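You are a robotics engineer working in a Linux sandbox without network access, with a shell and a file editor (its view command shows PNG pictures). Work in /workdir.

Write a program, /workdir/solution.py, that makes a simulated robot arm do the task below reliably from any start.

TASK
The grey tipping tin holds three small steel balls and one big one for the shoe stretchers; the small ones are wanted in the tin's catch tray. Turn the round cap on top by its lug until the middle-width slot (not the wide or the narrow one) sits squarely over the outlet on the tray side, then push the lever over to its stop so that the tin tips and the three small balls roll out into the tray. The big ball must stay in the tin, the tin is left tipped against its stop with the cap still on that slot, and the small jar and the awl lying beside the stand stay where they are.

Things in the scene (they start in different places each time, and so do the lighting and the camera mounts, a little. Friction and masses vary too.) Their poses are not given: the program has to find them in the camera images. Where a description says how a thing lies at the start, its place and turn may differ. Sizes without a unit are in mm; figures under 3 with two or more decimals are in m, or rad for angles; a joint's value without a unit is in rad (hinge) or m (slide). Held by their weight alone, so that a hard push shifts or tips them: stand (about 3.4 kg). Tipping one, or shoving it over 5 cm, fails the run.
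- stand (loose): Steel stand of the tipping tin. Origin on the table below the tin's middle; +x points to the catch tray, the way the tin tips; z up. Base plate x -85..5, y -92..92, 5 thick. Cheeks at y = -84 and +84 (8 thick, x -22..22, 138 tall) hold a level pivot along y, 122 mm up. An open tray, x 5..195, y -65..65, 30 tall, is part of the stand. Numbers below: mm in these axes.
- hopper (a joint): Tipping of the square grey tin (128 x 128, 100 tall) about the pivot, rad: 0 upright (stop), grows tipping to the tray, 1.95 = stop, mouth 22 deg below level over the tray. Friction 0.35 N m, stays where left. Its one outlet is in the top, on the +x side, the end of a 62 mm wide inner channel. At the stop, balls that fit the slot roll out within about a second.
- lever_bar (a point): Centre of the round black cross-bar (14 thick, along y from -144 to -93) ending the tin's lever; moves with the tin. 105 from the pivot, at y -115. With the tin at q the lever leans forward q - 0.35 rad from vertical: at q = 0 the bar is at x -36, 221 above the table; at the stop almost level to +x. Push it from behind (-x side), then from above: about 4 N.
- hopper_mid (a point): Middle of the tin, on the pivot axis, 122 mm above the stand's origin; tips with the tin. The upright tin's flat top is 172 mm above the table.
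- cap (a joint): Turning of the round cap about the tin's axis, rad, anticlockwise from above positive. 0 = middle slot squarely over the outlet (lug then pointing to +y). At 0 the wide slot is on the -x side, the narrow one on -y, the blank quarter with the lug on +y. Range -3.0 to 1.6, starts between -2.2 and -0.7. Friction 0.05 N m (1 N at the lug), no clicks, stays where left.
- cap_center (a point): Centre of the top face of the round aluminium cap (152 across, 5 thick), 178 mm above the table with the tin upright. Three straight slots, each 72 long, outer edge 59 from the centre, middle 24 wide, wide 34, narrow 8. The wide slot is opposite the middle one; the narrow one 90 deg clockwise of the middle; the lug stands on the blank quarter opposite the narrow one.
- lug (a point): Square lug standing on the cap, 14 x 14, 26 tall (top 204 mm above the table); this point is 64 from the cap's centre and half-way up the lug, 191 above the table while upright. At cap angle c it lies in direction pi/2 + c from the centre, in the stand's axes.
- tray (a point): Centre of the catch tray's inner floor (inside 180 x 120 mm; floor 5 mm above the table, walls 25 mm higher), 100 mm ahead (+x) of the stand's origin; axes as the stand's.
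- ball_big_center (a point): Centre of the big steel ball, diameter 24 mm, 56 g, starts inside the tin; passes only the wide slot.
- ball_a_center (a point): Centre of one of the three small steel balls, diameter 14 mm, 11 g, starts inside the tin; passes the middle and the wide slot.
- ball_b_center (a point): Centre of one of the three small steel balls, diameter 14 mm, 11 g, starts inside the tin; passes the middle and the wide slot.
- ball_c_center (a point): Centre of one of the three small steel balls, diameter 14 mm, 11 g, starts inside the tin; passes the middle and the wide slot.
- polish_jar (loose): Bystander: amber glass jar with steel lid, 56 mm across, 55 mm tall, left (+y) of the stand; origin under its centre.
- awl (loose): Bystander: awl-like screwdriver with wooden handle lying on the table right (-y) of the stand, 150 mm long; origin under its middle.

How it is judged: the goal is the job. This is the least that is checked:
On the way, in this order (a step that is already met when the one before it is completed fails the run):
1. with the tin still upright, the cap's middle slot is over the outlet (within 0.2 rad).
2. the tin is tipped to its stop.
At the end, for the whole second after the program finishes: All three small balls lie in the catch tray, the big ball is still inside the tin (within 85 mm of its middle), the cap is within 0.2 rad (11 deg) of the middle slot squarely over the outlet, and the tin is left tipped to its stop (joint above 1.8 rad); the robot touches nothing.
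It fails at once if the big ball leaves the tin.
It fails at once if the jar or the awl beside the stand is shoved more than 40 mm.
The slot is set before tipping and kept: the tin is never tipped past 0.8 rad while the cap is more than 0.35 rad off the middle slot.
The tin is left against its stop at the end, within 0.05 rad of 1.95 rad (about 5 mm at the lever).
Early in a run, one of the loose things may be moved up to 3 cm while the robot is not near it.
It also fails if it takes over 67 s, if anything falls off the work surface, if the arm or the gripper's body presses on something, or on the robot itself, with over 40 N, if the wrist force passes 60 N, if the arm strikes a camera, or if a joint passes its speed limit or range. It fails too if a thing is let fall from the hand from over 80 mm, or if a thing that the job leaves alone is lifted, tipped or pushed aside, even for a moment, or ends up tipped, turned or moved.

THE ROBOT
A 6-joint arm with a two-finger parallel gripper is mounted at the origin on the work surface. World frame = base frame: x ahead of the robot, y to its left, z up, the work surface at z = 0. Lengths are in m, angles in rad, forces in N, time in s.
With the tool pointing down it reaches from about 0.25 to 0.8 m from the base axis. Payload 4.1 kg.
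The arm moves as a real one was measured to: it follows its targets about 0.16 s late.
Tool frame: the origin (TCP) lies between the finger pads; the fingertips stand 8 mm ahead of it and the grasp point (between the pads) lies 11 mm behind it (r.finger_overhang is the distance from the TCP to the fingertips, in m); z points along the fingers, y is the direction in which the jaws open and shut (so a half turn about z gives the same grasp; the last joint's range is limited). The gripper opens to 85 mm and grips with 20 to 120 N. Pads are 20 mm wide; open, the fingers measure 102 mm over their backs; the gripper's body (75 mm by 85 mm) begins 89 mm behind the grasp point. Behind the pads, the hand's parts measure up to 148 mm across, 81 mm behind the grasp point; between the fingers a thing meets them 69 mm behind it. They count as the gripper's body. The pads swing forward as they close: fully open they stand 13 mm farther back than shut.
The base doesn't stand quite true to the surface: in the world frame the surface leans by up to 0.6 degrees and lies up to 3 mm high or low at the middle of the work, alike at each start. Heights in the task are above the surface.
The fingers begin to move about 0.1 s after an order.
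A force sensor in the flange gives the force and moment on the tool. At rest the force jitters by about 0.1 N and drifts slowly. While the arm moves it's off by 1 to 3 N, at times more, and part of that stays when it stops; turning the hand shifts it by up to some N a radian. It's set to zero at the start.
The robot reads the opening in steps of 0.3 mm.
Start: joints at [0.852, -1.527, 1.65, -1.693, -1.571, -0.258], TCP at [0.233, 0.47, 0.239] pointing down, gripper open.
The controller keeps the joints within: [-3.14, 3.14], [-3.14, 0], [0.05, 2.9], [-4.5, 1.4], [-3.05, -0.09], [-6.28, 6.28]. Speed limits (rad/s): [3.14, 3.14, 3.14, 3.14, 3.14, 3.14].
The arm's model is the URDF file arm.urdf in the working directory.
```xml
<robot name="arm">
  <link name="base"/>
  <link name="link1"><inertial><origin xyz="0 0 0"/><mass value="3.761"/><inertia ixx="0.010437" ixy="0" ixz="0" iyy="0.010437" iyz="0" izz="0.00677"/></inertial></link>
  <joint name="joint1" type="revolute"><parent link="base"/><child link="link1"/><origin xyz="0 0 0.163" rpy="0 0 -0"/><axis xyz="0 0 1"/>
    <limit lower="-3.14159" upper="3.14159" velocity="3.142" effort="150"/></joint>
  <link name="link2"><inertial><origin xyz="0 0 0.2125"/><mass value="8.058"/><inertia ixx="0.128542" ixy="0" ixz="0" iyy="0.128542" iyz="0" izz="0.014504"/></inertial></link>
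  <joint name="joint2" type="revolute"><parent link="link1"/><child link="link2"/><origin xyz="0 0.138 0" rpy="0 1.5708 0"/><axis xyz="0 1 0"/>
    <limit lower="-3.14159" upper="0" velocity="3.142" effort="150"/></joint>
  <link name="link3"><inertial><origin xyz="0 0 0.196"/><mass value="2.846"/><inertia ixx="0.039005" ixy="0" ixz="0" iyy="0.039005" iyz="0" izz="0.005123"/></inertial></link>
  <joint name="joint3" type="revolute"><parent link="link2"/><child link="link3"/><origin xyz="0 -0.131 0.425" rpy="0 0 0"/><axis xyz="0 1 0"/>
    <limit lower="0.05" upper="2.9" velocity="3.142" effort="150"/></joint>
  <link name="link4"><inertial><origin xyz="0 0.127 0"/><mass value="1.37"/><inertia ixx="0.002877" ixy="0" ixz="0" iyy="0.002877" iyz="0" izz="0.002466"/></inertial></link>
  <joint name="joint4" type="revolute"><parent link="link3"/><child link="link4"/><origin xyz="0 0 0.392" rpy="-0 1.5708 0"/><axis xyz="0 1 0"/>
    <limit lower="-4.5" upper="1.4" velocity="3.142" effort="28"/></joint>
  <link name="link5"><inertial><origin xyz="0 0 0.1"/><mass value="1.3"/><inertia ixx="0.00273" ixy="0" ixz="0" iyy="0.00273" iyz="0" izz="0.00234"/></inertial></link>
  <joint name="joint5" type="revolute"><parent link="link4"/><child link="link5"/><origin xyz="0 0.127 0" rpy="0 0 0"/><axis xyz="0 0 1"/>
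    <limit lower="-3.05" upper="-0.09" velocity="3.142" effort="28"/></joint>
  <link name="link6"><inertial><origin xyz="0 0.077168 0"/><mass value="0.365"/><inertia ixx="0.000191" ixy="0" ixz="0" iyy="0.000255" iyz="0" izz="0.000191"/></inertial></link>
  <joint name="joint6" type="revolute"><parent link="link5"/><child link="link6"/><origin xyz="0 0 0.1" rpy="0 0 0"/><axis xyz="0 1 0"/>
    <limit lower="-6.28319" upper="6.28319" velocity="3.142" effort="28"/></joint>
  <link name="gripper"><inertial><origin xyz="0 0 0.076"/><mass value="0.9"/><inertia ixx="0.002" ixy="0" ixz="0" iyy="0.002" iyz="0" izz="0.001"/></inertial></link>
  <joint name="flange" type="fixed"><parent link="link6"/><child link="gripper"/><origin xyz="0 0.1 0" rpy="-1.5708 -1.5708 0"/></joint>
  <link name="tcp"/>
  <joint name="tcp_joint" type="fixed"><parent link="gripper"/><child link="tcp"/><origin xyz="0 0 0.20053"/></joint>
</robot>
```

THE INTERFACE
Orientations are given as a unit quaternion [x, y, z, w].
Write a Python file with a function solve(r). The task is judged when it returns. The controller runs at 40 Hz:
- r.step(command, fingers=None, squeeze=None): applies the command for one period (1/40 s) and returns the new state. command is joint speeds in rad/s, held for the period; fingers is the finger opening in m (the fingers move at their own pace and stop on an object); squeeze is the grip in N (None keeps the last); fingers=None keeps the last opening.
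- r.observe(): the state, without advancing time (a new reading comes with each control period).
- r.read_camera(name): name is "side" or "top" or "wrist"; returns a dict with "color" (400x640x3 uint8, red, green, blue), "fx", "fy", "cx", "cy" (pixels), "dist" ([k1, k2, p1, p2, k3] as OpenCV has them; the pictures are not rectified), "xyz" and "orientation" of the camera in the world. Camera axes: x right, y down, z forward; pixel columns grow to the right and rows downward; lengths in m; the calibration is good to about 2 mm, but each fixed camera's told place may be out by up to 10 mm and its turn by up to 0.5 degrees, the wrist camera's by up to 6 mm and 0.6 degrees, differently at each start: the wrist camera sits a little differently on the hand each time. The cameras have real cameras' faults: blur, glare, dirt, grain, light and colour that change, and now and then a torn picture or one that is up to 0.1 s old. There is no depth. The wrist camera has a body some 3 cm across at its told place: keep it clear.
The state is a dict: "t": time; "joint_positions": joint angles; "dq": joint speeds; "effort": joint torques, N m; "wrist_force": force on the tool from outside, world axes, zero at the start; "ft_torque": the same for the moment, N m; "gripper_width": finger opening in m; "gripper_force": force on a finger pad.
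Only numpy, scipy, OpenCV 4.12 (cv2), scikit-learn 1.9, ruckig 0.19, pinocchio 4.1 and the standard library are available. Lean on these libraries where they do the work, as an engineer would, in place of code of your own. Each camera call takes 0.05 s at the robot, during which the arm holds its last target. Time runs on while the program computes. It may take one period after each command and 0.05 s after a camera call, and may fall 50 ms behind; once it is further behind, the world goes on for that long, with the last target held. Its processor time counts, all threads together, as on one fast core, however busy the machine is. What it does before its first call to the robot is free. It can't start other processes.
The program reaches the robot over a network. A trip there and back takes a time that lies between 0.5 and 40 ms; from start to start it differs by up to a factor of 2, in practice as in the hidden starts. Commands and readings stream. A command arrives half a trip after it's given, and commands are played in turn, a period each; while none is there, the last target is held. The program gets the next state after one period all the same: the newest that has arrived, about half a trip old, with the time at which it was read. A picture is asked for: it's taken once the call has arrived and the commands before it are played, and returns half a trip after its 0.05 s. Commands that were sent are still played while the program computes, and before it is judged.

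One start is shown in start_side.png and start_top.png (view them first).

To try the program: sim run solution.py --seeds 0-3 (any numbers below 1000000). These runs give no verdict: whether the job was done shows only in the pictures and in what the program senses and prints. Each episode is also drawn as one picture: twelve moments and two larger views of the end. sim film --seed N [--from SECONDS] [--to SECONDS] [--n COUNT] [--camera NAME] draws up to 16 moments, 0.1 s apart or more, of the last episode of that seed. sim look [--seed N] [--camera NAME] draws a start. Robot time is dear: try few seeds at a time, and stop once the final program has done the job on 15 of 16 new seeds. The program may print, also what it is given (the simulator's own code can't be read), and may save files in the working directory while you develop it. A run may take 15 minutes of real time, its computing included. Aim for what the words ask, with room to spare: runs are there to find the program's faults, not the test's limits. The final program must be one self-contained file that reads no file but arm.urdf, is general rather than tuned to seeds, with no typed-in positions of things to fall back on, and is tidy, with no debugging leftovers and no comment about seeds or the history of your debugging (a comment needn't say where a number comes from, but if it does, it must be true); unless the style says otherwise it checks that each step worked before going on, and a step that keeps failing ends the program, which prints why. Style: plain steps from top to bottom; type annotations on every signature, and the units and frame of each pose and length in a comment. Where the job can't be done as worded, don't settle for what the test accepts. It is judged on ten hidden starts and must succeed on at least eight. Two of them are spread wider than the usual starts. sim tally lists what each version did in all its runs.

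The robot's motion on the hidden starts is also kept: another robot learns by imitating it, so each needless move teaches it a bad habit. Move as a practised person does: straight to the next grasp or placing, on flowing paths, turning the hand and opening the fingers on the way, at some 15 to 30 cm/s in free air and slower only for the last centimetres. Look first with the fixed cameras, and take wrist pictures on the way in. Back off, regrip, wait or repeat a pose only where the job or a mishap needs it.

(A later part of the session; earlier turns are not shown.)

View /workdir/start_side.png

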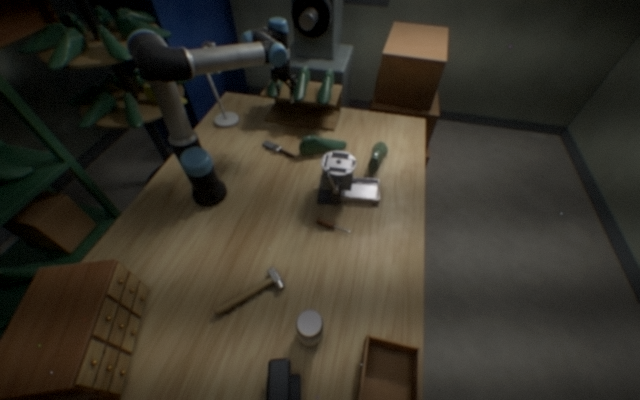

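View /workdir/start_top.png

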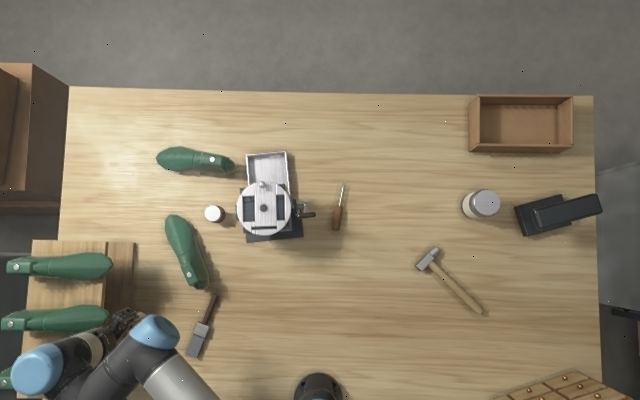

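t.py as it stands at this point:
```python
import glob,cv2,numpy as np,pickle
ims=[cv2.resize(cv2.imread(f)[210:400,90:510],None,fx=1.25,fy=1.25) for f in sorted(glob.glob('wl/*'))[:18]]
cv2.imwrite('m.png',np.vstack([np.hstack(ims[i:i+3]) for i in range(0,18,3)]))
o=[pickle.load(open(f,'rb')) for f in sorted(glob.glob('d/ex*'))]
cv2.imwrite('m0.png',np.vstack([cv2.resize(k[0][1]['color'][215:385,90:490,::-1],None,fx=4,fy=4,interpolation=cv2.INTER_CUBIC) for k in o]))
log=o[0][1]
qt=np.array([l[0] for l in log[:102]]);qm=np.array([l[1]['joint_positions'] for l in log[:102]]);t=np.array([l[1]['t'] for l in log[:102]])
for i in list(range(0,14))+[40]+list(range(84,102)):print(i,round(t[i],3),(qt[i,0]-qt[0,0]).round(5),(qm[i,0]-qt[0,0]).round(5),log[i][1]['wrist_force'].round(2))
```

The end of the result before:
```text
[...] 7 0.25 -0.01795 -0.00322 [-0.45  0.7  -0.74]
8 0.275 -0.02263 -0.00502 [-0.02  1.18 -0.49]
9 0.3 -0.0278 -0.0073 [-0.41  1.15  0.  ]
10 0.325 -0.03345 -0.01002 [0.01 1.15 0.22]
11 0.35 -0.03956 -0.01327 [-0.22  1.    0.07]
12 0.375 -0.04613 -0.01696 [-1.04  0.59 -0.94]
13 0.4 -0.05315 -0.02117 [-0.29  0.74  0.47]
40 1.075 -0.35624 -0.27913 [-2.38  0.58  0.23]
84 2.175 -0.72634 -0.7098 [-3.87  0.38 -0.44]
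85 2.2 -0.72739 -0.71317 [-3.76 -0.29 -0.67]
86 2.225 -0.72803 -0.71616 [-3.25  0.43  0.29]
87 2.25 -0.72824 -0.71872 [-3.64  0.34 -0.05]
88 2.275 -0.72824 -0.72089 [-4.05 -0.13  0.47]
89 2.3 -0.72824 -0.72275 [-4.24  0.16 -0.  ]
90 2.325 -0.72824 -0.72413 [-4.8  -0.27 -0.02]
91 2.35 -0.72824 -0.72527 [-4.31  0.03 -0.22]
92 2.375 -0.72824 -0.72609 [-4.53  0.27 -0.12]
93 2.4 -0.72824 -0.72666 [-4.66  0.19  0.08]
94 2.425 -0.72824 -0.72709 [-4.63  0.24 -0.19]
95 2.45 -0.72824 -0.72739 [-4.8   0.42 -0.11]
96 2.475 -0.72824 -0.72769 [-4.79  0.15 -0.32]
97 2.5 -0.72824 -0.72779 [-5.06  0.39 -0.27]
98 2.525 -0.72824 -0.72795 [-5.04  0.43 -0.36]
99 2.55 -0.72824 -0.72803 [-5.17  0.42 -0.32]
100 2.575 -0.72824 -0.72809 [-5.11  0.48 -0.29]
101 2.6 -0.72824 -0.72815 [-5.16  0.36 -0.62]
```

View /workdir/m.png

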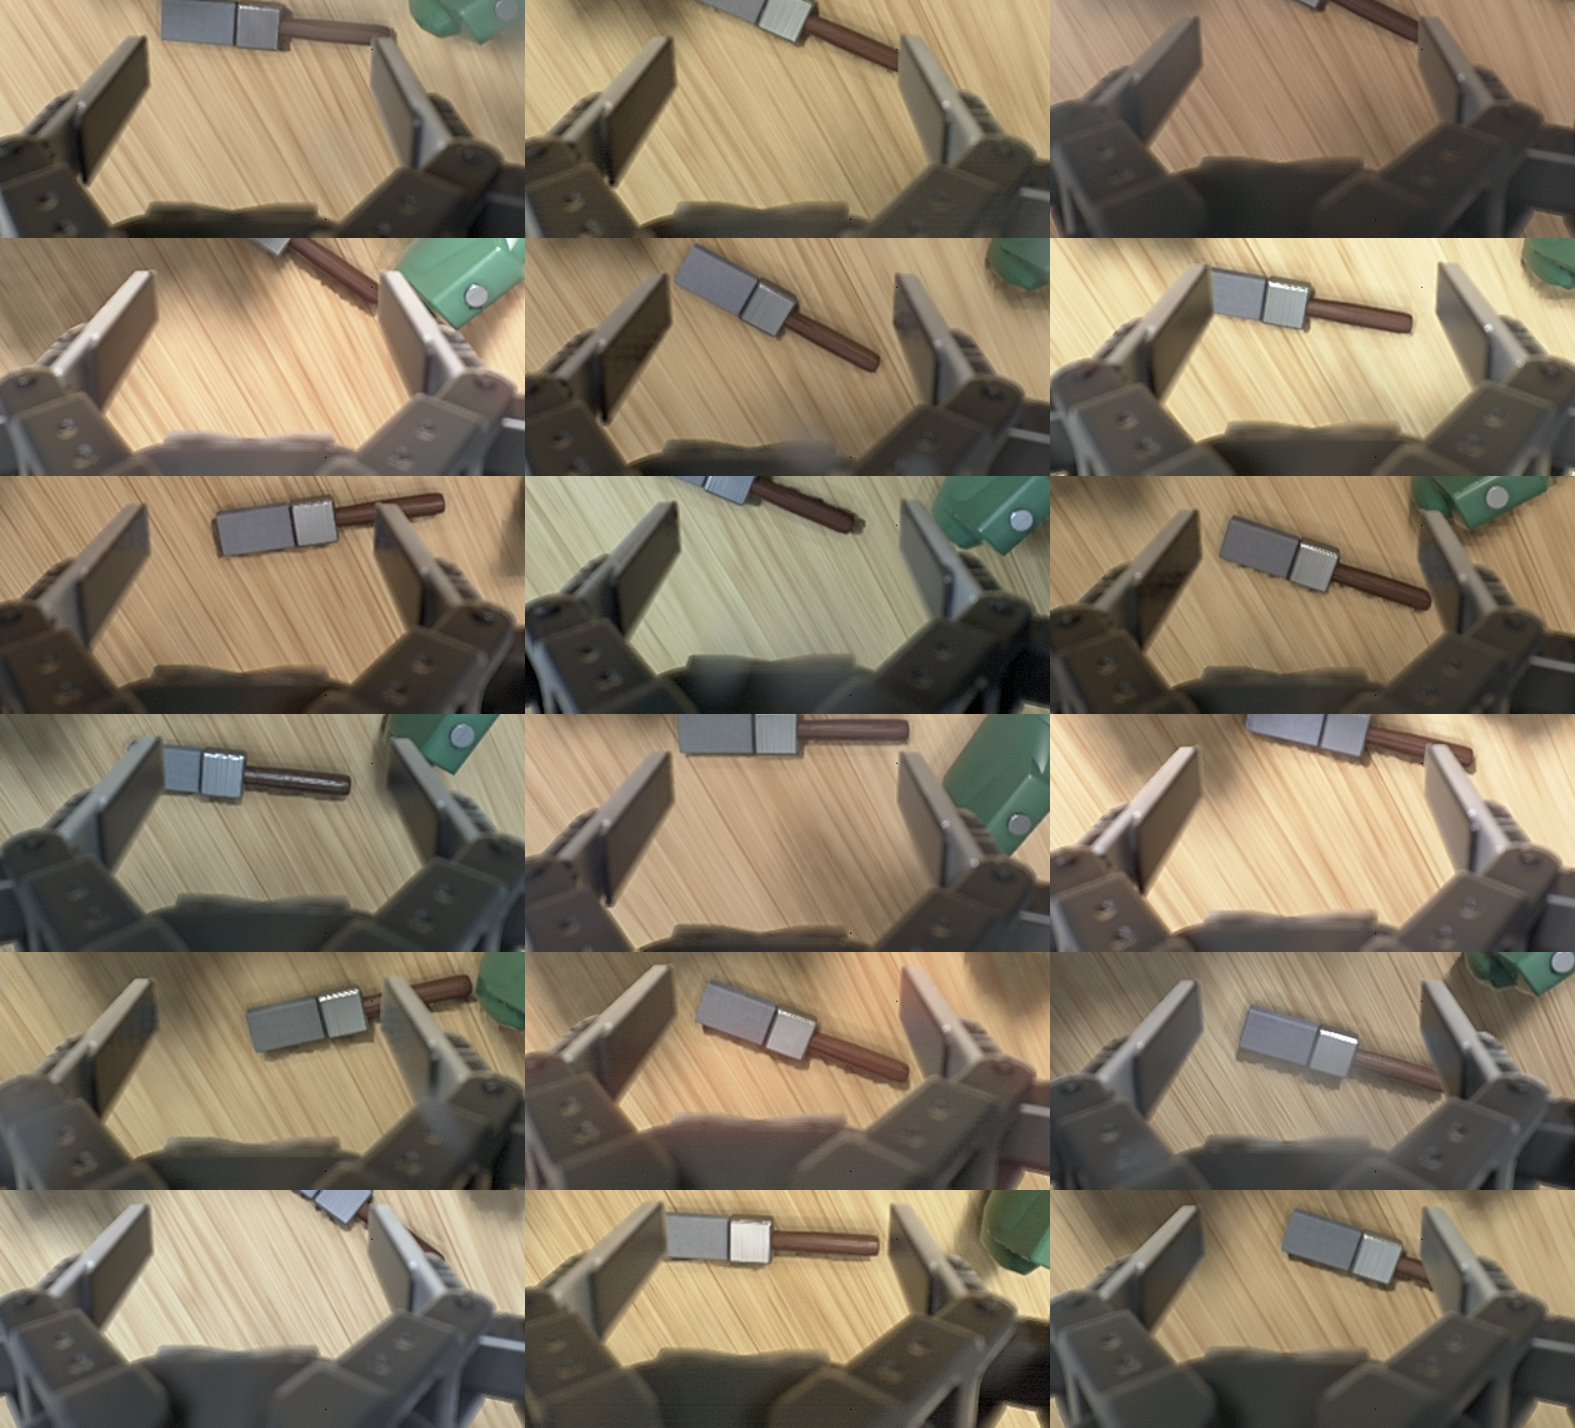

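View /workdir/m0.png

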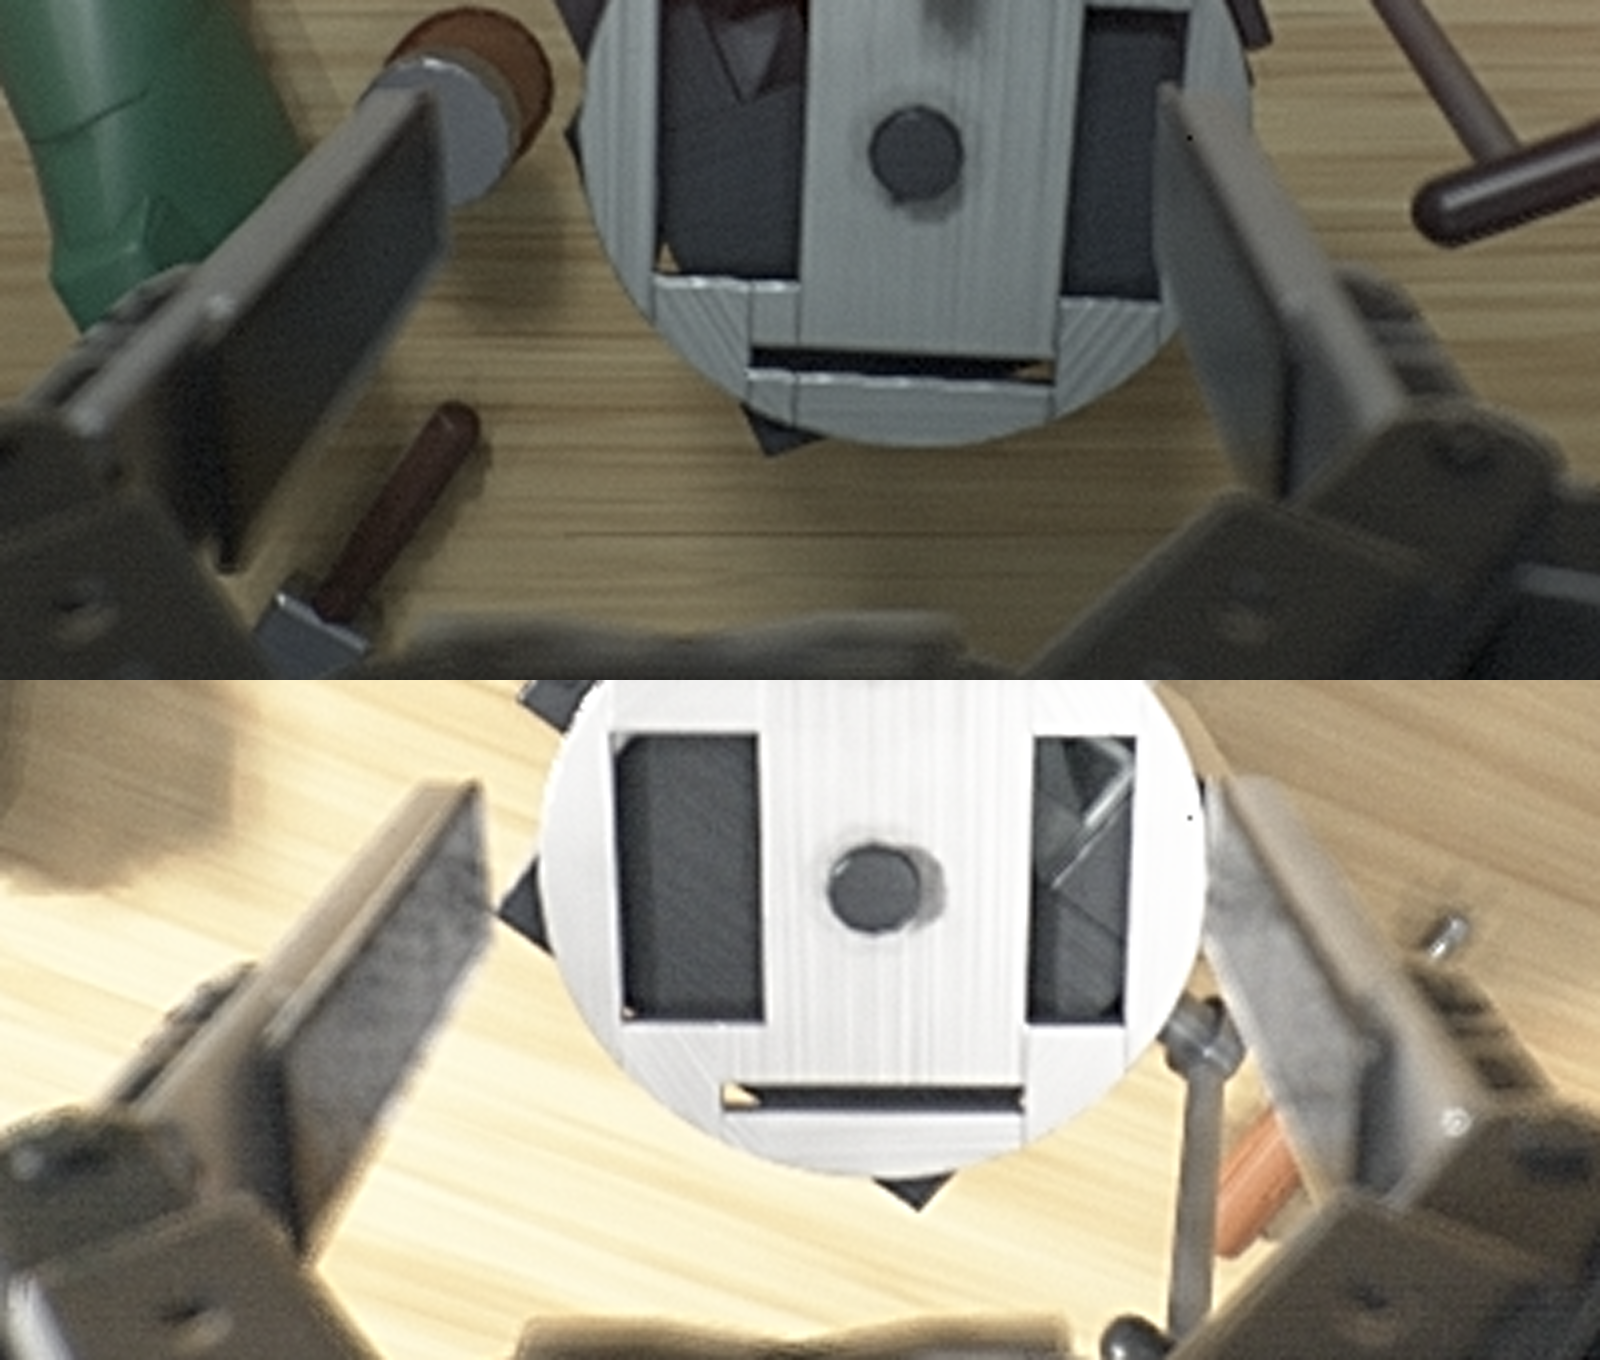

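```bash
cd /workdir; cat > solution.py <<'E'
"""Set the tipping tin's cap to its middle slot, then push the lever over to its stop.

Units are m, rad, s and N. Frames:
  world  the robot's base frame, z up.
  stand  origin on the table under the tin, x to the tray, z up.
  cap    the stand's frame turned about z by the cap's angle.
  tool   origin at the TCP, z along the fingers, y along the jaws' travel.
The hand always points down, so a hand pose is [x, y, z, yaw]: the TCP in the world (m) and
the heading of the tool's x axis (rad).
"""
from collections.abc import Callable
from dataclasses import dataclass
from typing import Any

import cv2
import numpy as np
import pinocchio as pin
from scipy.interpolate import CubicHermiteSpline
from scipy.optimize import least_squares
from scipy.spatial.transform import Rotation

Array = np.ndarray
cv2.setNumThreads(1)

# The stand: m in the stand frame, angles in rad.
CAP_Z = 0.178
CAP_RADIUS = 0.076
LUG_RADIUS = 0.064
LUG_WIDTH = 0.014
TRAY_END, TRAY_SIDE, TRAY_TOP, TRAY_WALL = 0.195, 0.065, 0.030, 0.005
PIVOT_Z = 0.122
LEVER_LENGTH = 0.105
LEVER_Y = -0.115
LEVER_LEAN = -0.35  # from the vertical, with the tin upright
BAR_RADIUS = 0.007
TIN_STOP = 1.95
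# The wide, middle and narrow slots: (x0, x1, y0, y1), m in the cap frame.
SLOTS = ((-0.059, -0.025, -0.036, 0.036), (0.035, 0.059, -0.036, 0.036), (-0.036, 0.036, -0.059, -0.051))

# The fingers: m in the tool frame.
PAD_HALF_WIDTH = 0.011
PAD_THICKNESS = 0.007
TIP_SHUT, TIP_OPEN = 0.008, -0.005  # z of the fingertips
OPEN = 0.085


class StepFailed(Exception):
    """A step did not work; the message says why."""


# ---------------------------------------------------------------- geometry

def about_z(angle: float) -> Array:
    """Rotation matrix of a turn about z (rad)."""
    c, s = np.cos(angle), np.sin(angle)
    return np.array([[c, -s, 0.0], [s, c, 0.0], [0.0, 0.0, 1.0]])


def wrap(angle: float) -> float:
    """The same angle within -pi..pi (rad)."""
    return (angle + np.pi) % (2 * np.pi) - np.pi


@dataclass
class Stand:
    origin: Array  # m, world
    yaw: float  # rad, heading of the stand's x axis in the world
    cap: float  # rad, the cap's angle on the tin; 0 = middle slot over the outlet

    def to_world(self, points: Array) -> Array:
        """Stand frame to world (m)."""
        return self.origin + points @ about_z(self.yaw).T


# ---------------------------------------------------------------- pictures

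class Picture:
    """A camera picture with its lens and its pose in the world."""

    def __init__(self, shot: dict[str, Any]) -> None:
        self.shot = shot
        self.pose = pin.SE3(Rotation.from_quat(shot["orientation"]).as_matrix(), np.array(shot["xyz"]))
        # Brightness and two colour differences, which tell grey steel from wood of the same brightness.
        mix = np.array([[0.33, 0.33, 0.33], [1.0, 0.0, -1.0], [-0.5, 1.0, -0.5]], np.float32)
        self.image = cv2.GaussianBlur(cv2.transform(shot["color"].astype(np.float32), mix), (0, 0), 0.8)

    def project(self, points: Array, pose: pin.SE3 | None = None) -> Array:
        """Pixels of points (m), given in the frame that the camera's pose is in (the world by default)."""
        pose = self.pose if pose is None else pose
        p = (points - pose.translation) @ pose.rotation
        x, y = p[..., 0] / p[..., 2], p[..., 1] / p[..., 2]
        k1, k2, p1, p2, k3 = self.shot["dist"]
        r2 = np.minimum(x * x + y * y, 1.5)
        gain = 1 + r2 * (k1 + r2 * (k2 + r2 * k3))
        u = x * gain + 2 * p1 * x * y + p2 * (r2 + 2 * x * x)
        v = y * gain + 2 * p2 * x * y + p1 * (r2 + 2 * y * y)
        return np.stack([self.shot["fx"] * u + self.shot["cx"], self.shot["fy"] * v + self.shot["cy"]], -1)

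    def sample(self, pixels: Array) -> Array:
        """The image's three channels at a 2-D array of pixels."""
        return cv2.remap(self.image, pixels.astype(np.float32), None, cv2.INTER_LINEAR, borderMode=cv2.BORDER_REPLICATE)


# An outline is an array (n, 2, 3) of short line pieces, each given by its two ends (m).

def outline(corners: list[tuple[float, float, float]], spacing: float) -> Array:
    """The line through the corners (m), cut into pieces about `spacing` (m) long."""
    pieces = []
    for a, b in zip(np.array(corners[:-1]), np.array(corners[1:])):
        points = np.linspace(a, b, max(round(np.linalg.norm(b - a) / spacing), 1) + 1)
        pieces.append(np.stack([points[:-1], points[1:]], 1))
    return np.concatenate(pieces)


def middles_and_normals(pieces: Array) -> tuple[Array, Array]:
    """Middles and unit normals of line pieces (n, 2, 2) in a picture (px)."""
    along = pieces[:, 1] - pieces[:, 0]
    along /= np.linalg.norm(along, axis=1, keepdims=True) + 1e-9
    return pieces.mean(1), along[:, ::-1] * [1, -1]


def edge_strength(picture: Picture, pieces: Array, offsets: Array) -> Array:
    """Colour step across each piece (px) when it is shifted along its normal by each offset (px)."""
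    _, normal = middles_and_normals(pieces)
    step = np.zeros((len(pieces), len(offsets), 3), np.float32)
    for share in (0.2, 0.5, 0.8):
        point = share * pieces[:, 0] + (1 - share) * pieces[:, 1]
        line = point[:, None] + offsets[:, None] * normal[:, None]
        step += picture.sample(line + 0.75 * normal[:, None]) - picture.sample(line - 0.75 * normal[:, None])
    middle = pieces.mean(1)
    inside = np.all((middle > 4) & (middle < np.array(picture.image.shape[1::-1]) - 5), axis=1)
    return np.linalg.norm(step, axis=2) / 3 * inside[:, None]


def best_match(picture: Picture, candidates: Array) -> int:
    """Index of the candidate outline (k, n, 2, 2 in px) that lies best on the picture's edges."""
    strength = edge_strength(picture, candidates.reshape(-1, 2, 2), np.zeros(1)).reshape(len(candidates), -1)
    return int(np.argmax(np.sqrt(strength).sum(1)))


def fit_outline(picture: Picture, draw: Callable[[Array], Array], start: Array, prior: Array,
                spread: Array, reaches: tuple[float, ...]) -> tuple[Array, Array]:
    """Parameters that lay draw(parameters), an outline in px, on the picture's edges.

    Each round seeks edges up to one of the `reaches` (px) away. The parameters are expected within
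    about `spread` of `prior`. Also returns, for each piece, whether it ended on an edge.
    """
    x = start
    for reach in reaches:
        pieces = draw(x)
        middle, normal = middles_and_normals(pieces)
        offsets = np.arange(-reach, reach + 0.01, 0.25)
        strength = edge_strength(picture, pieces, offsets)
        peak = np.zeros(strength.shape, bool)
        peak[:, 1:-1] = (strength[:, 1:-1] >= strength[:, :-2]) & (strength[:, 1:-1] > strength[:, 2:])
        strength *= peak
        best = np.argmax(strength * np.exp(-0.5 * (offsets / reach) ** 2), axis=1)
        weight = np.clip((strength[np.arange(len(best)), best] - 2.0) / 6.0, 0.0, 1.0)
        found = middle + offsets[best, None] * normal

        def misses(p: Array) -> Array:
            return np.sum((draw(p).mean(1) - found) * normal, axis=1)

        def residuals(p: Array) -> Array:
            miss, scale = misses(p), reach / 4
            robust = np.sign(miss) * scale * np.sqrt(np.log1p((miss / scale) ** 2))
            return np.concatenate([weight * robust, (p - prior) / spread])

        x = least_squares(residuals, x, x_scale=spread, max_nfev=6, xtol=1e-4, ftol=1e-3).x
    return x, (np.abs(misses(x)) < 1.2) & (weight > 0.1)


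# ---------------------------------------------------------------- the wrist camera's place on the hand

def pad_outline(opening: float) -> Array:
    """Outline of the two open pads as the wrist camera sees them (m, tool frame)."""
    x, z = PAD_HALF_WIDTH, TIP_OPEN
    sides = []
    for sign in (-1, 1):
        face, back = sign * opening / 2, sign * (opening / 2 + PAD_THICKNESS)
        sides.append(outline([(-x, face, z - 0.028), (-x, face, z), (x, face, z), (x, back, z), (x, back, z - 0.020)], 0.002))
    return np.concatenate(sides)


def calibrate_wrist(picture: Picture, tool: pin.SE3, opening: float) -> tuple[pin.SE3, float]:
    """Correction from the camera's told pose to its true one (camera frame), found from the open pads.

    `tool` is the tool's pose in the world. Also returns the share of the pads' outline that was seen.
    """
    told, pads = tool.inverse() * picture.pose, pad_outline(opening)

    def correction(x: Array) -> pin.SE3:
        return pin.SE3(pin.exp3(x[3:]), x[:3])

    def draw(x: Array) -> Array:
        return picture.project(pads, told * correction(x))

    steps = np.arange(-0.009, 0.0091, 0.001)
    shifts = np.array([(x, y, z) for x in steps for y in steps for z in (-0.004, 0.0, 0.004)])
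    candidates = picture.project(pads[::3] - (shifts @ told.rotation.T)[:, None, None], told)
    start = np.r_[shifts[best_match(picture, candidates)], np.zeros(3)]
    x, seen = fit_outline(picture, draw, start, np.zeros(6), np.repeat([0.004, 0.004], 3), (4, 2.5, 2))
    return correction(x), seen.mean()
E
cat > t.py <<'E'
import solution as S,glob,cv2,numpy as np,pickle,pinocchio as pin,time,sys
np.set_printoptions(precision=1,suppress=True)
m=pin.buildModelFromUrdf('arm.urdf');d=m.createData()
o=pickle.load(open(sorted(glob.glob('d/g*'))[0],'rb'))
pin.framesForwardKinematics(m,d,o['s']['joint_positions']);T=d.oMf[m.getFrameId('tcp')]
def run(v=False):
  X=[];ims=[]
  for f in sorted(glob.glob('wl/*')):
    p=S.Picture(dict(o['wrist'],color=cv2.imread(f)[...,::-1].copy()))
    t=time.process_time();c,s=S.calibrate_wrist(p,T,0.0854);x=np.r_[c.translation*1e3,np.degrees(pin.log3(c.rotation)),s*100];X.append(x)
    if v:print(f,x,round(np.linalg.norm(x[:3]),1),round(time.process_time()-t,3))
    im=cv2.resize(cv2.imread(f)[215:345,120:480],None,fx=2,fy=2,interpolation=cv2.INTER_CUBIC)
    for u in p.project(S.pad_outline(.0854).mean(1),T.inverse()*p.pose*c): cv2.circle(im,tuple(map(int,((u-[120,215])*2+1))),1,(0,0,255),-1)
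    ims.append(im)
  if v:cv2.imwrite('m.png',np.vstack([np.hstack(ims[i:i+2]) for i in range(0,10,2)]))
  return np.mean(X,0),np.std(X,0)
print(run(True))
for w in (.010,.0105,.011,.0115):
  for th in (.006,.007,.008,.009):
    S.PAD_HALF_WIDTH=w;S.PAD_THICKNESS=th;print(w,th,*run())
E
python3 t.py
```

View /workdir/m.png

```text
wl/100.png [ 0.9 -4.  -1.6  0.1  0.   0.1 68.4] 4.4 0.031
wl/101.png [-0.1 -3.1 -0.3  0.1  0.   0.  82.9] 3.1 0.027
wl/102.png [ 1.   2.9 -5.8 -0.   0.   0.  72.4] 6.6 0.028
wl/103.png [-1.6 -2.6 -1.   0.  -0.   0.  76.3] 3.2 0.029
wl/104.png [ 2.1 -2.8 -0.7  0.  -0.  -0.1 78.9] 3.6 0.03
wl/105.png [-4.6  0.3  0.   0.  -0.   0.1 80.3] 4.6 0.028
wl/106.png [-0.   0.   0.  -0.   0.   0.  80.3] 0.0 0.022
wl/107.png [-0.9  0.4 -3.   0.   0.   0.  65.8] 3.1 0.03
wl/108.png [ 1.  -3.4 -5.   0.   0.   0.1 77.6] 6.1 0.028
wl/109.png [-4.8  1.2  0.3  0.  -0.1 -0.2 75. ] 5.0 0.027
wl/110.png [ 0.4 -3.9  0.5  0.1  0.1  0.1 80.3] 4.0 0.026
wl/111.png [-0.6 -2.   1.5  0.   0.1  0.3 77.6] 2.6 0.03
wl/112.png [-3.   0.2  0.7  0.  -0.   0.1 75. ] 3.0 0.028
wl/113.png [-0.1  4.6  0.1 -0.  -0.   0.  77.6] 4.6 0.026
wl/114.png [ 0.5 -0.8 -4.4  0.   0.1  0.1 77.6] 4.5 0.032
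wl/115.png [ 1.1  3.8 -6.7 -0.   0.   0.  84.2] 7.7 0.027
wl/116.png [ 3.8  4.9 -0.9 -0.   0.  -0.1 80.3] 6.3 0.024
wl/117.png [ 0.3  3.1 -5.7 -0.  -0.  -0.1 80.3] 6.5 0.029
wl/118.png [ 2.5  0.9 -2.8  0.   0.   0.  77.6] 3.9 0.027
wl/119.png [-0.8 -6.4  0.   0.1 -0.1 -0.1 72.4] 6.4 0.024
wl/120.png [ 3.4  1.2 -1.  -0.   0.   0.  72.4] 3.7 0.026
wl/121.png [-3.2  2.8  1.9  0.   0.   0.1 80.3] 4.7 0.027
wl/122.png [-0.2 -0.3 -5.3  0.  -0.   0.  88.2] 5.4 0.025
wl/123.png [ 1.3 -1.6  0.5  0.   0.   0.  77.6] 2.1 0.027
wl/124.png [ 0.2 -3.1 -4.1  0.   0.   0.  89.5] 5.1 0.023
wl/125.png [-1.7 -0.5  0.4  0.  -0.   0.  72.4] 1.8 0.027
wl/126.png [ 2.3 -1.8 -2.1  0.   0.1  0.1 77.6] 3.6 0.029
wl/127.png [ 2.1 -1.1 -3.4  0.   0.1  0.2 80.3] 4.1 0.026
wl/128.png [-2.5  3.5 -0.   0.  -0.  -0.  76.3] 4.3 0.026
wl/129.png [ 2.9 -2.  -3.4  0.1  0.1  0.1 81.6] 4.9 0.027
(array([ 0.1, -0.3, -1.7,  0. ,  0. ,  0. , 77.9]), array([2.1, 2.8, 2.4, 0. , 0. , 0.1, 5. ]))
0.01 0.006 [ 0.2 -0.1 -1.8 -0.   0.   0.  71.1] [2.2 2.8 2.6 0.  0.  0.1 6.4]
0.01 0.007 [ 0.1  0.  -2.  -0.   0.   0.  89.6] [2.2 2.9 2.3 0.  0.  0.1 6.6]
0.01 0.008 [ 0.2 -0.4 -2.6 -0.   0.   0.  92.9] [2.2 2.8 2.3 0.  0.  0.1 6.1]
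0.01 0.009 [ 0.2 -0.7 -2.4 -0.  -0.   0.  73.3] [2.3 2.8 2.3 0.  0.  0.1 5.7]
0.0105 0.006 [ 0.2  0.2 -1.6 -0.  -0.  -0.  79.5] [2.2 2.8 2.4 0.  0.  0.1 5.3]
0.0105 0.007 [ 0.1 -0.1 -1.7  0.   0.   0.  93.1] [2.2 2.8 2.3 0.  0.1 0.1 5. ]
0.0105 0.008 [ 0.2 -0.5 -2.2  0.  -0.   0.  82.5] [2.2 2.8 2.3 0.  0.  0.1 7.7]
0.0105 0.009 [ 0.2 -0.5 -2.1  0.   0.   0.  69.8] [2.2 2.7 2.4 0.  0.  0.1 9.7]
0.011 0.006 [ 0.1  0.4 -1.5 -0.   0.   0.  82.6] [2.2 2.8 2.5 0.  0.1 0.1 4.5]
0.011 0.007 [ 0.1 -0.3 -1.7  0.   0.   0.  77.9] [2.1 2.8 2.4 0.  0.  0.1 5. ]
0.011 0.008 [ 0.  -1.1 -2.4  0.   0.   0.1 67.1] [2.1 2.9 2.3 0.  0.1 0.1 6.1]
0.011 0.009 [ 0.2 -0.1 -1.8 -0.  -0.  -0.  69.4] [2.2 2.5 2.3 0.  0.1 0.1 7.6]
0.0115 0.006 [ 0.1  0.6 -1.7 -0.   0.   0.  75.6] [2.2 2.7 2.5 0.  0.  0.1 5. ]
0.0115 0.007 [ 0.  -0.5 -1.8  0.   0.   0.1 68.8] [2.1 2.8 2.3 0.  0.  0.1 6. ]
0.0115 0.008 [ 0.2 -1.  -2.4  0.   0.   0.1 68.2] [2.1 3.2 2.6 0.  0.  0.1 6.4]
0.0115 0.009 [ 0.3 -0.1 -2.1 -0.   0.   0.  68.9] [2.3 3.2 2.4 0.  0.  0.1 7.3]
```

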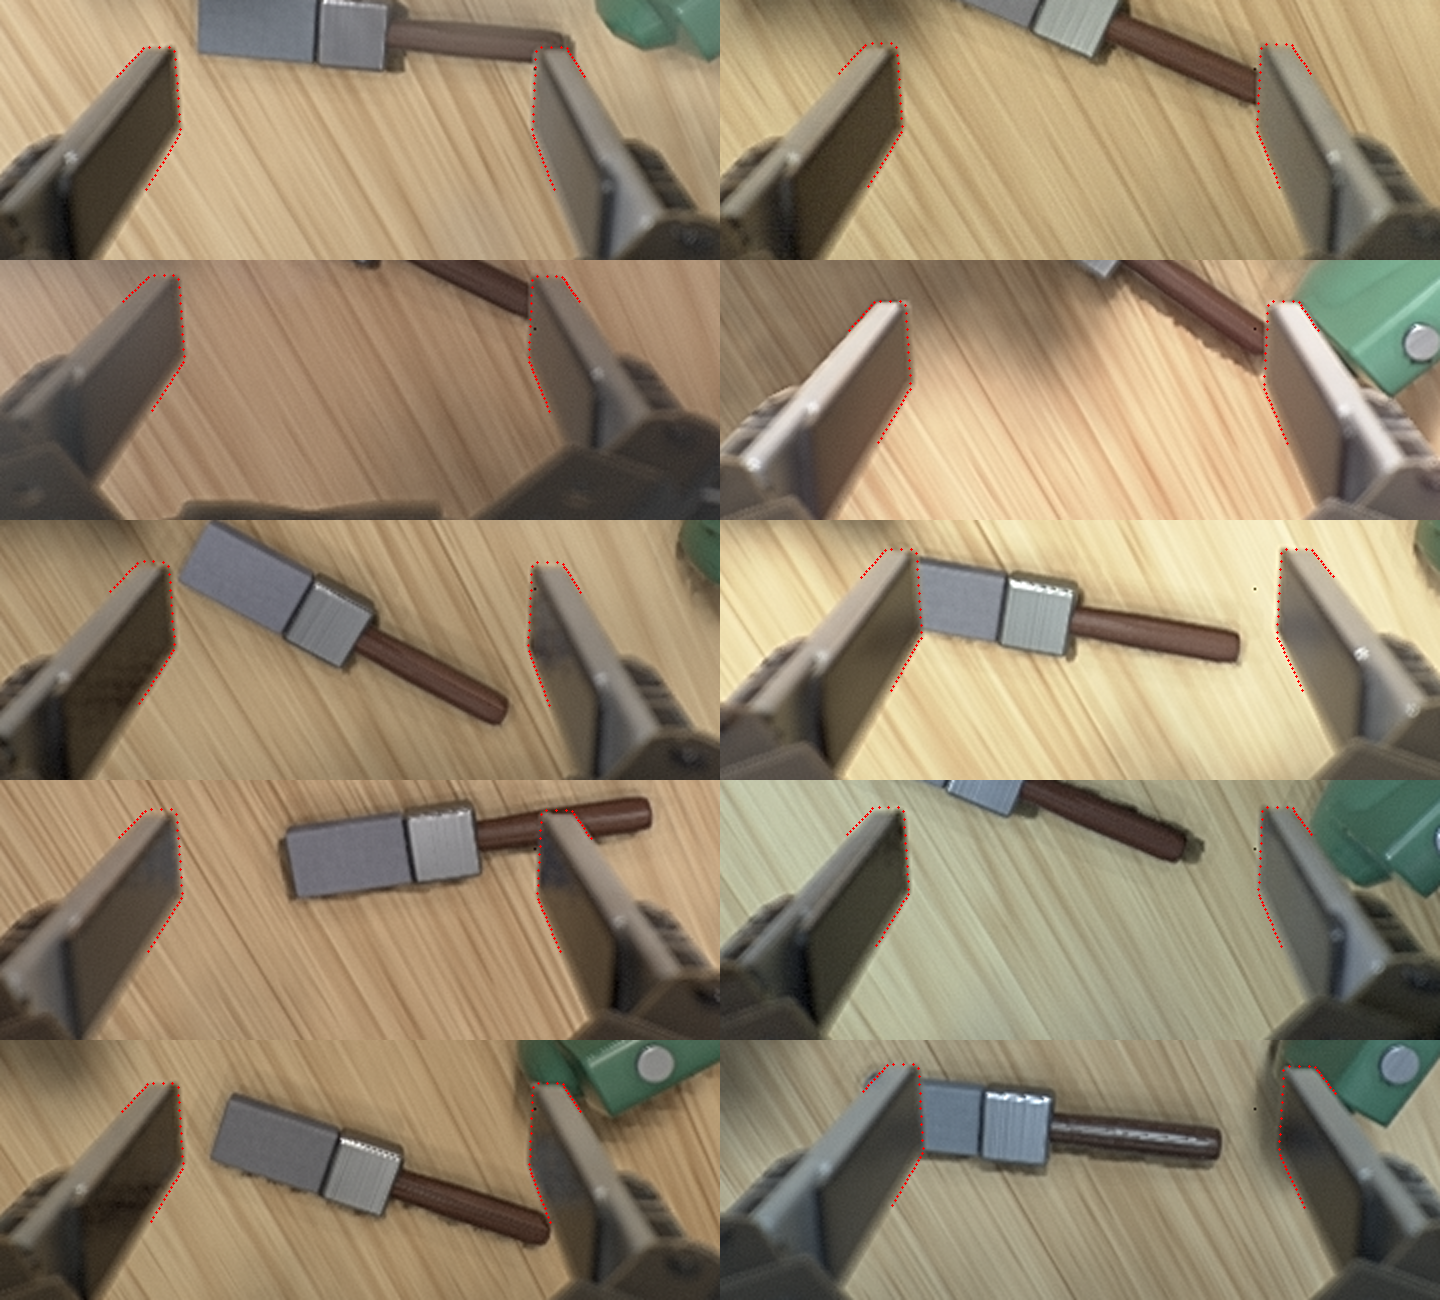

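```bash
cd /workdir; python3 - <<'E'
s=open('solution.py').read()
s=s.replace("PAD_HALF_WIDTH = 0.011\nPAD_THICKNESS = 0.007","PAD_HALF_WIDTH = 0.0105\nPAD_THICKNESS = 0.007")
s=s.replace('''        def residuals(p: Array) -> Array:
            miss, scale = misses(p), reach / 4
''','''        def residuals(change: Array) -> Array:
            p = x + change * spread
            miss, scale = misses(p), reach / 4
''').replace("x = least_squares(residuals, x, x_scale=spread, max_nfev=6, xtol=1e-4, ftol=1e-3).x","x = x + spread * least_squares(residuals, np.zeros(len(x)), max_nfev=6, ftol=1e-3).x")
s=s.replace("from scipy.interpolate import CubicHermiteSpline","import ruckig\nfrom scipy.interpolate import CubicSpline")
s+='''

# ---------------------------------------------------------------- finding the stand

CELL = 0.004  # m, grid of the search for the cap
TEMPLATE_CELLS = 41
TEMPLATE_HEADINGS = np.linspace(-np.pi, np.pi, 48, endpoint=False)  # rad, the cap frame in the world


def cap_template(heading: float) -> tuple[Array, Array]:
    """The cap from above on the search grid: its pattern (zero mean, unit norm) and its disc."""
    axis = (np.arange(4 * TEMPLATE_CELLS) - (4 * TEMPLATE_CELLS - 1) / 2) * CELL / 4
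    x, y = np.moveaxis(np.stack(np.meshgrid(axis, axis, indexing="ij"), -1) @ about_z(heading)[:2, :2], -1, 0)
    disc = np.hypot(x, y) < CAP_RADIUS - 0.002
    bright = np.where(np.hypot(x, y) < 0.010, 0.2, 1.0)  # the hub is dark
    for x0, x1, y0, y1 in SLOTS:
        bright[(x > x0) & (x < x1) & (y > y0) & (y < y1)] = 0.0
    pattern, disc = (cv2.resize(a.astype(np.float32), (TEMPLATE_CELLS,) * 2, interpolation=cv2.INTER_AREA)
                     for a in ((bright - bright[disc].mean()) * disc, disc))
    return pattern / np.linalg.norm(pattern), disc


TEMPLATES = [cap_template(heading) for heading in TEMPLATE_HEADINGS]


def search_cap(picture: Picture, around: Array, reach: float) -> tuple[Array, float, float]:
    """Rough place of the cap within `reach` (m) of `around` (m, world).

    Returns the point on the table under it (m, world), the cap frame's heading in the world (rad)
    and the correlation with the cap's pattern.
    """
    half = TEMPLATE_CELLS // 2
    axis = np.arange(-round(reach / CELL) - half, round(reach / CELL) + half + 1) * CELL
    x, y = np.meshgrid(around[0] + axis, around[1] + axis, indexing="ij")
    plan = np.ascontiguousarray(picture.sample(picture.project(np.stack([x, y, np.full_like(x, CAP_Z)], -1)))[..., 0])
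    disc = TEMPLATES[0][1]
    total, squares = (cv2.matchTemplate(a, disc, cv2.TM_CCORR) for a in (plan, plan * plan))
    contrast = np.sqrt(np.maximum(squares - total ** 2 / disc.sum(), 0) + 25 * disc.sum())
    scores = np.array([cv2.matchTemplate(plan, pattern, cv2.TM_CCORR) for pattern, _ in TEMPLATES]) / contrast
    k, i, j = np.unravel_index(scores.argmax(), scores.shape)
    return np.array([x[i + half, 0], y[0, j + half], 0.0]), TEMPLATE_HEADINGS[k], scores.max()


def cap_outline() -> Array:
    """Rim and slots of the cap's top face (m, cap frame)."""
    rim = [(CAP_RADIUS * np.cos(a), CAP_RADIUS * np.sin(a), CAP_Z) for a in np.linspace(0, 2 * np.pi, 61)]
    slots = [[(x, y, CAP_Z) for x, y in ((x0, y0), (x1, y0), (x1, y1), (x0, y1), (x0, y0))] for x0, x1, y0, y1 in SLOTS]
    return np.concatenate([outline(corners, 0.006) for corners in (rim, *slots)])


def tray_outline() -> Array:
    """Outer and inner edge of the tray's rim, where the tin doesn't hide them (m, stand frame)."""
    rims = [[(0.08, -y, TRAY_TOP), (x, -y, TRAY_TOP), (x, y, TRAY_TOP), (0.08, y, TRAY_TOP)]
            for x, y in ((TRAY_END, TRAY_SIDE), (TRAY_END - TRAY_WALL, TRAY_SIDE - TRAY_WALL))]
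    return np.concatenate([outline(corners, 0.008) for corners in rims])


CAP_OUTLINE, TRAY_OUTLINE = cap_outline(), tray_outline()


def find_stand(picture: Picture, around: Array) -> Stand | None:
    """The stand and its cap's angle from a wrist picture; `around` is its rough origin (m, world)."""
    origin, heading, _ = search_cap(picture, around, 0.07)

    def draw_cap(x: Array) -> Array:  # x: origin (m, world), the cap frame's heading (rad)
        return picture.project(x[:3] + CAP_OUTLINE @ about_z(x[3]).T)

    start = np.r_[origin, heading]
    cap, cap_seen = fit_outline(picture, draw_cap, start, start, np.array([0.01, 0.01, 0.01, 0.1]), (7, 4, 2))

    def draw_tray(x: Array) -> Array:  # x: the stand's yaw (rad), the tray's shift (m, world) when the tin seems to lean
        return picture.project(cap[:3] + [x[1], x[2], 0.0] + TRAY_OUTLINE @ about_z(x[0]).T)

    yaws = cap[3] - np.arange(*CAP_RANGE, 0.015)
    candidates = picture.project(cap[:3] + np.array([TRAY_OUTLINE @ about_z(yaw).T for yaw in yaws]))
    start = np.array([yaws[best_match(picture, candidates)], 0.0, 0.0])
    tray, tray_seen = fit_outline(picture, draw_tray, start, start, np.array([0.05, 0.001, 0.001]), (3, 2))
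    DBG.append((picture.shot, picture.pose.homogeneous, cap, tray, cap_seen.mean(), tray_seen.mean(), draw_cap(cap), draw_tray(tray)))
    if cap_seen.mean() < 0.45 or tray_seen.mean() < 0.35:
        return None
    return Stand(cap[:3], wrap(tray[0]), wrap(cap[3] - tray[0]))
'''
s=s.replace("TIN_STOP = 1.95\n","TIN_STOP = 1.95\nCAP_RANGE = (-3.0, 1.6)\n").replace("cv2.setNumThreads(1)\n","cv2.setNumThreads(1)\nDBG = []\n")
open('solution.py','w').write(s)
E
cat > t.py <<'E'
import solution as S,glob,cv2,numpy as np,pickle,pinocchio as pin,time,sys
np.set_printoptions(precision=4,suppress=True)
m=pin.buildModelFromUrdf('arm.urdf');d=m.createData()
def fk(q): pin.framesForwardKinematics(m,d,q);return d.oMf[m.getFrameId('tcp')].copy()
ims=[]
for f,g in zip(sorted(glob.glob('d/ex*')),sorted(glob.glob('d/g*'))):
    o,_,c0,a=pickle.load(open(f,'rb'));g=pickle.load(open(g,'rb'))
    c,s=S.calibrate_wrist(S.Picture(g['wrist']),fk(g['s']['joint_positions']),.0854);print(c.translation,pin.log3(c.rotation),s,c0)
    for k in (1,2):
        c2,s=S.calibrate_wrist(S.Picture(o[k]),fk(o[k]['s']['joint_positions']),.0854);print(c2.translation,pin.log3(c2.rotation),s)
    for k in range(1,7):
        t=time.process_time();p=S.Picture(o[k]);p.pose=p.pose*c
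        st=S.find_stand(p,c0);D=S.DBG[-1];print(k,*D[2:6],round(time.process_time()-t,3))
        if k<3:
            im=cv2.resize(o[k]['color'][20:380,160:500,::-1],None,fx=2.2,fy=2.2,interpolation=cv2.INTER_CUBIC)
            for u in np.concatenate(D[6:8]).mean(1): cv2.circle(im,tuple(map(int,((u-[160,20]+.5)*2.2))),1,(0,0,255),-1)
            ims.append(im)
cv2.imwrite('m.png',np.vstack([np.hstack(ims[i:i+2]) for i in (0,2)]))
E
python3 t.py
```

View /workdir/m.png

```text
[ 0.0046 -0.0029 -0.0005] [0.0004 0.0009 0.0016] 0.8378378378378378 [0.46 0.2  0.  ]
[ 0.0047 -0.0031 -0.0021] [0.0003 0.0016 0.0015] 0.8378378378378378
[ 0.0047 -0.0027 -0.0006] [0.0005 0.0013 0.0017] 0.8243243243243243
1 [ 0.4654  0.1855 -0.0025 -1.6266] [0.3726 0.0005 0.0002] 0.9155844155844156 1.0 0.063
2 [ 0.4657  0.1856 -0.0024 -1.6257] [0.3728 0.0005 0.0002] 0.8831168831168831 1.0 0.061
3 [ 0.4659  0.1856 -0.0021 -1.632 ] [0.3722 0.0004 0.0002] 0.6038961038961039 1.0 0.062
4 [ 0.4658  0.1856 -0.0024 -1.6302] [0.3726 0.0005 0.0002] 0.6493506493506493 1.0 0.057
5 [ 0.4661  0.1866 -0.0019 -1.6292] [ 0.368   0.001  -0.0007] 0.6168831168831169 0.9770114942528736 0.059
6 [ 0.4646  0.1861 -0.0023 -1.6266] [0.3671 0.0007 0.0001] 0.6753246753246753 0.3793103448275862 0.061
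[-0.001  -0.003   0.0021] [0.0011 0.0005 0.0029] 0.8378378378378378 [0.5   0.052 0.   ]
[-0.0006 -0.0034 -0.0001] [ 0.0008 -0.0005 -0.0014] 0.7702702702702703
[-0.0017 -0.004   0.0009] [0.0005 0.0017 0.0049] 0.7432432432432432
1 [ 0.4929  0.0504 -0.003  -1.1872] [-0.2819 -0.0005  0.0004] 0.974025974025974 0.8620689655172413 0.057
2 [ 0.4935  0.0501 -0.003  -1.1883] [-0.2829 -0.0007  0.0005] 0.8506493506493507 0.9540229885057471 0.056
3 [ 0.4939  0.0502 -0.0021 -1.1924] [-0.2828 -0.0009  0.0004] 0.551948051948052 0.9425287356321839 0.06
4 [ 0.4938  0.0502 -0.0022 -1.171 ] [-0.283  -0.0008  0.0004] 0.577922077922078 0.9425287356321839 0.061
5 [ 0.4935  0.0493 -0.003  -1.1837] [-0.2863 -0.0006 -0.0001] 0.7727272727272727 0.8045977011494253 0.059
6 [ 0.4921  0.0484 -0.004  -1.1897] [-0.2848 -0.0007  0.0003] 0.5324675324675324 0.7471264367816092 0.061
```

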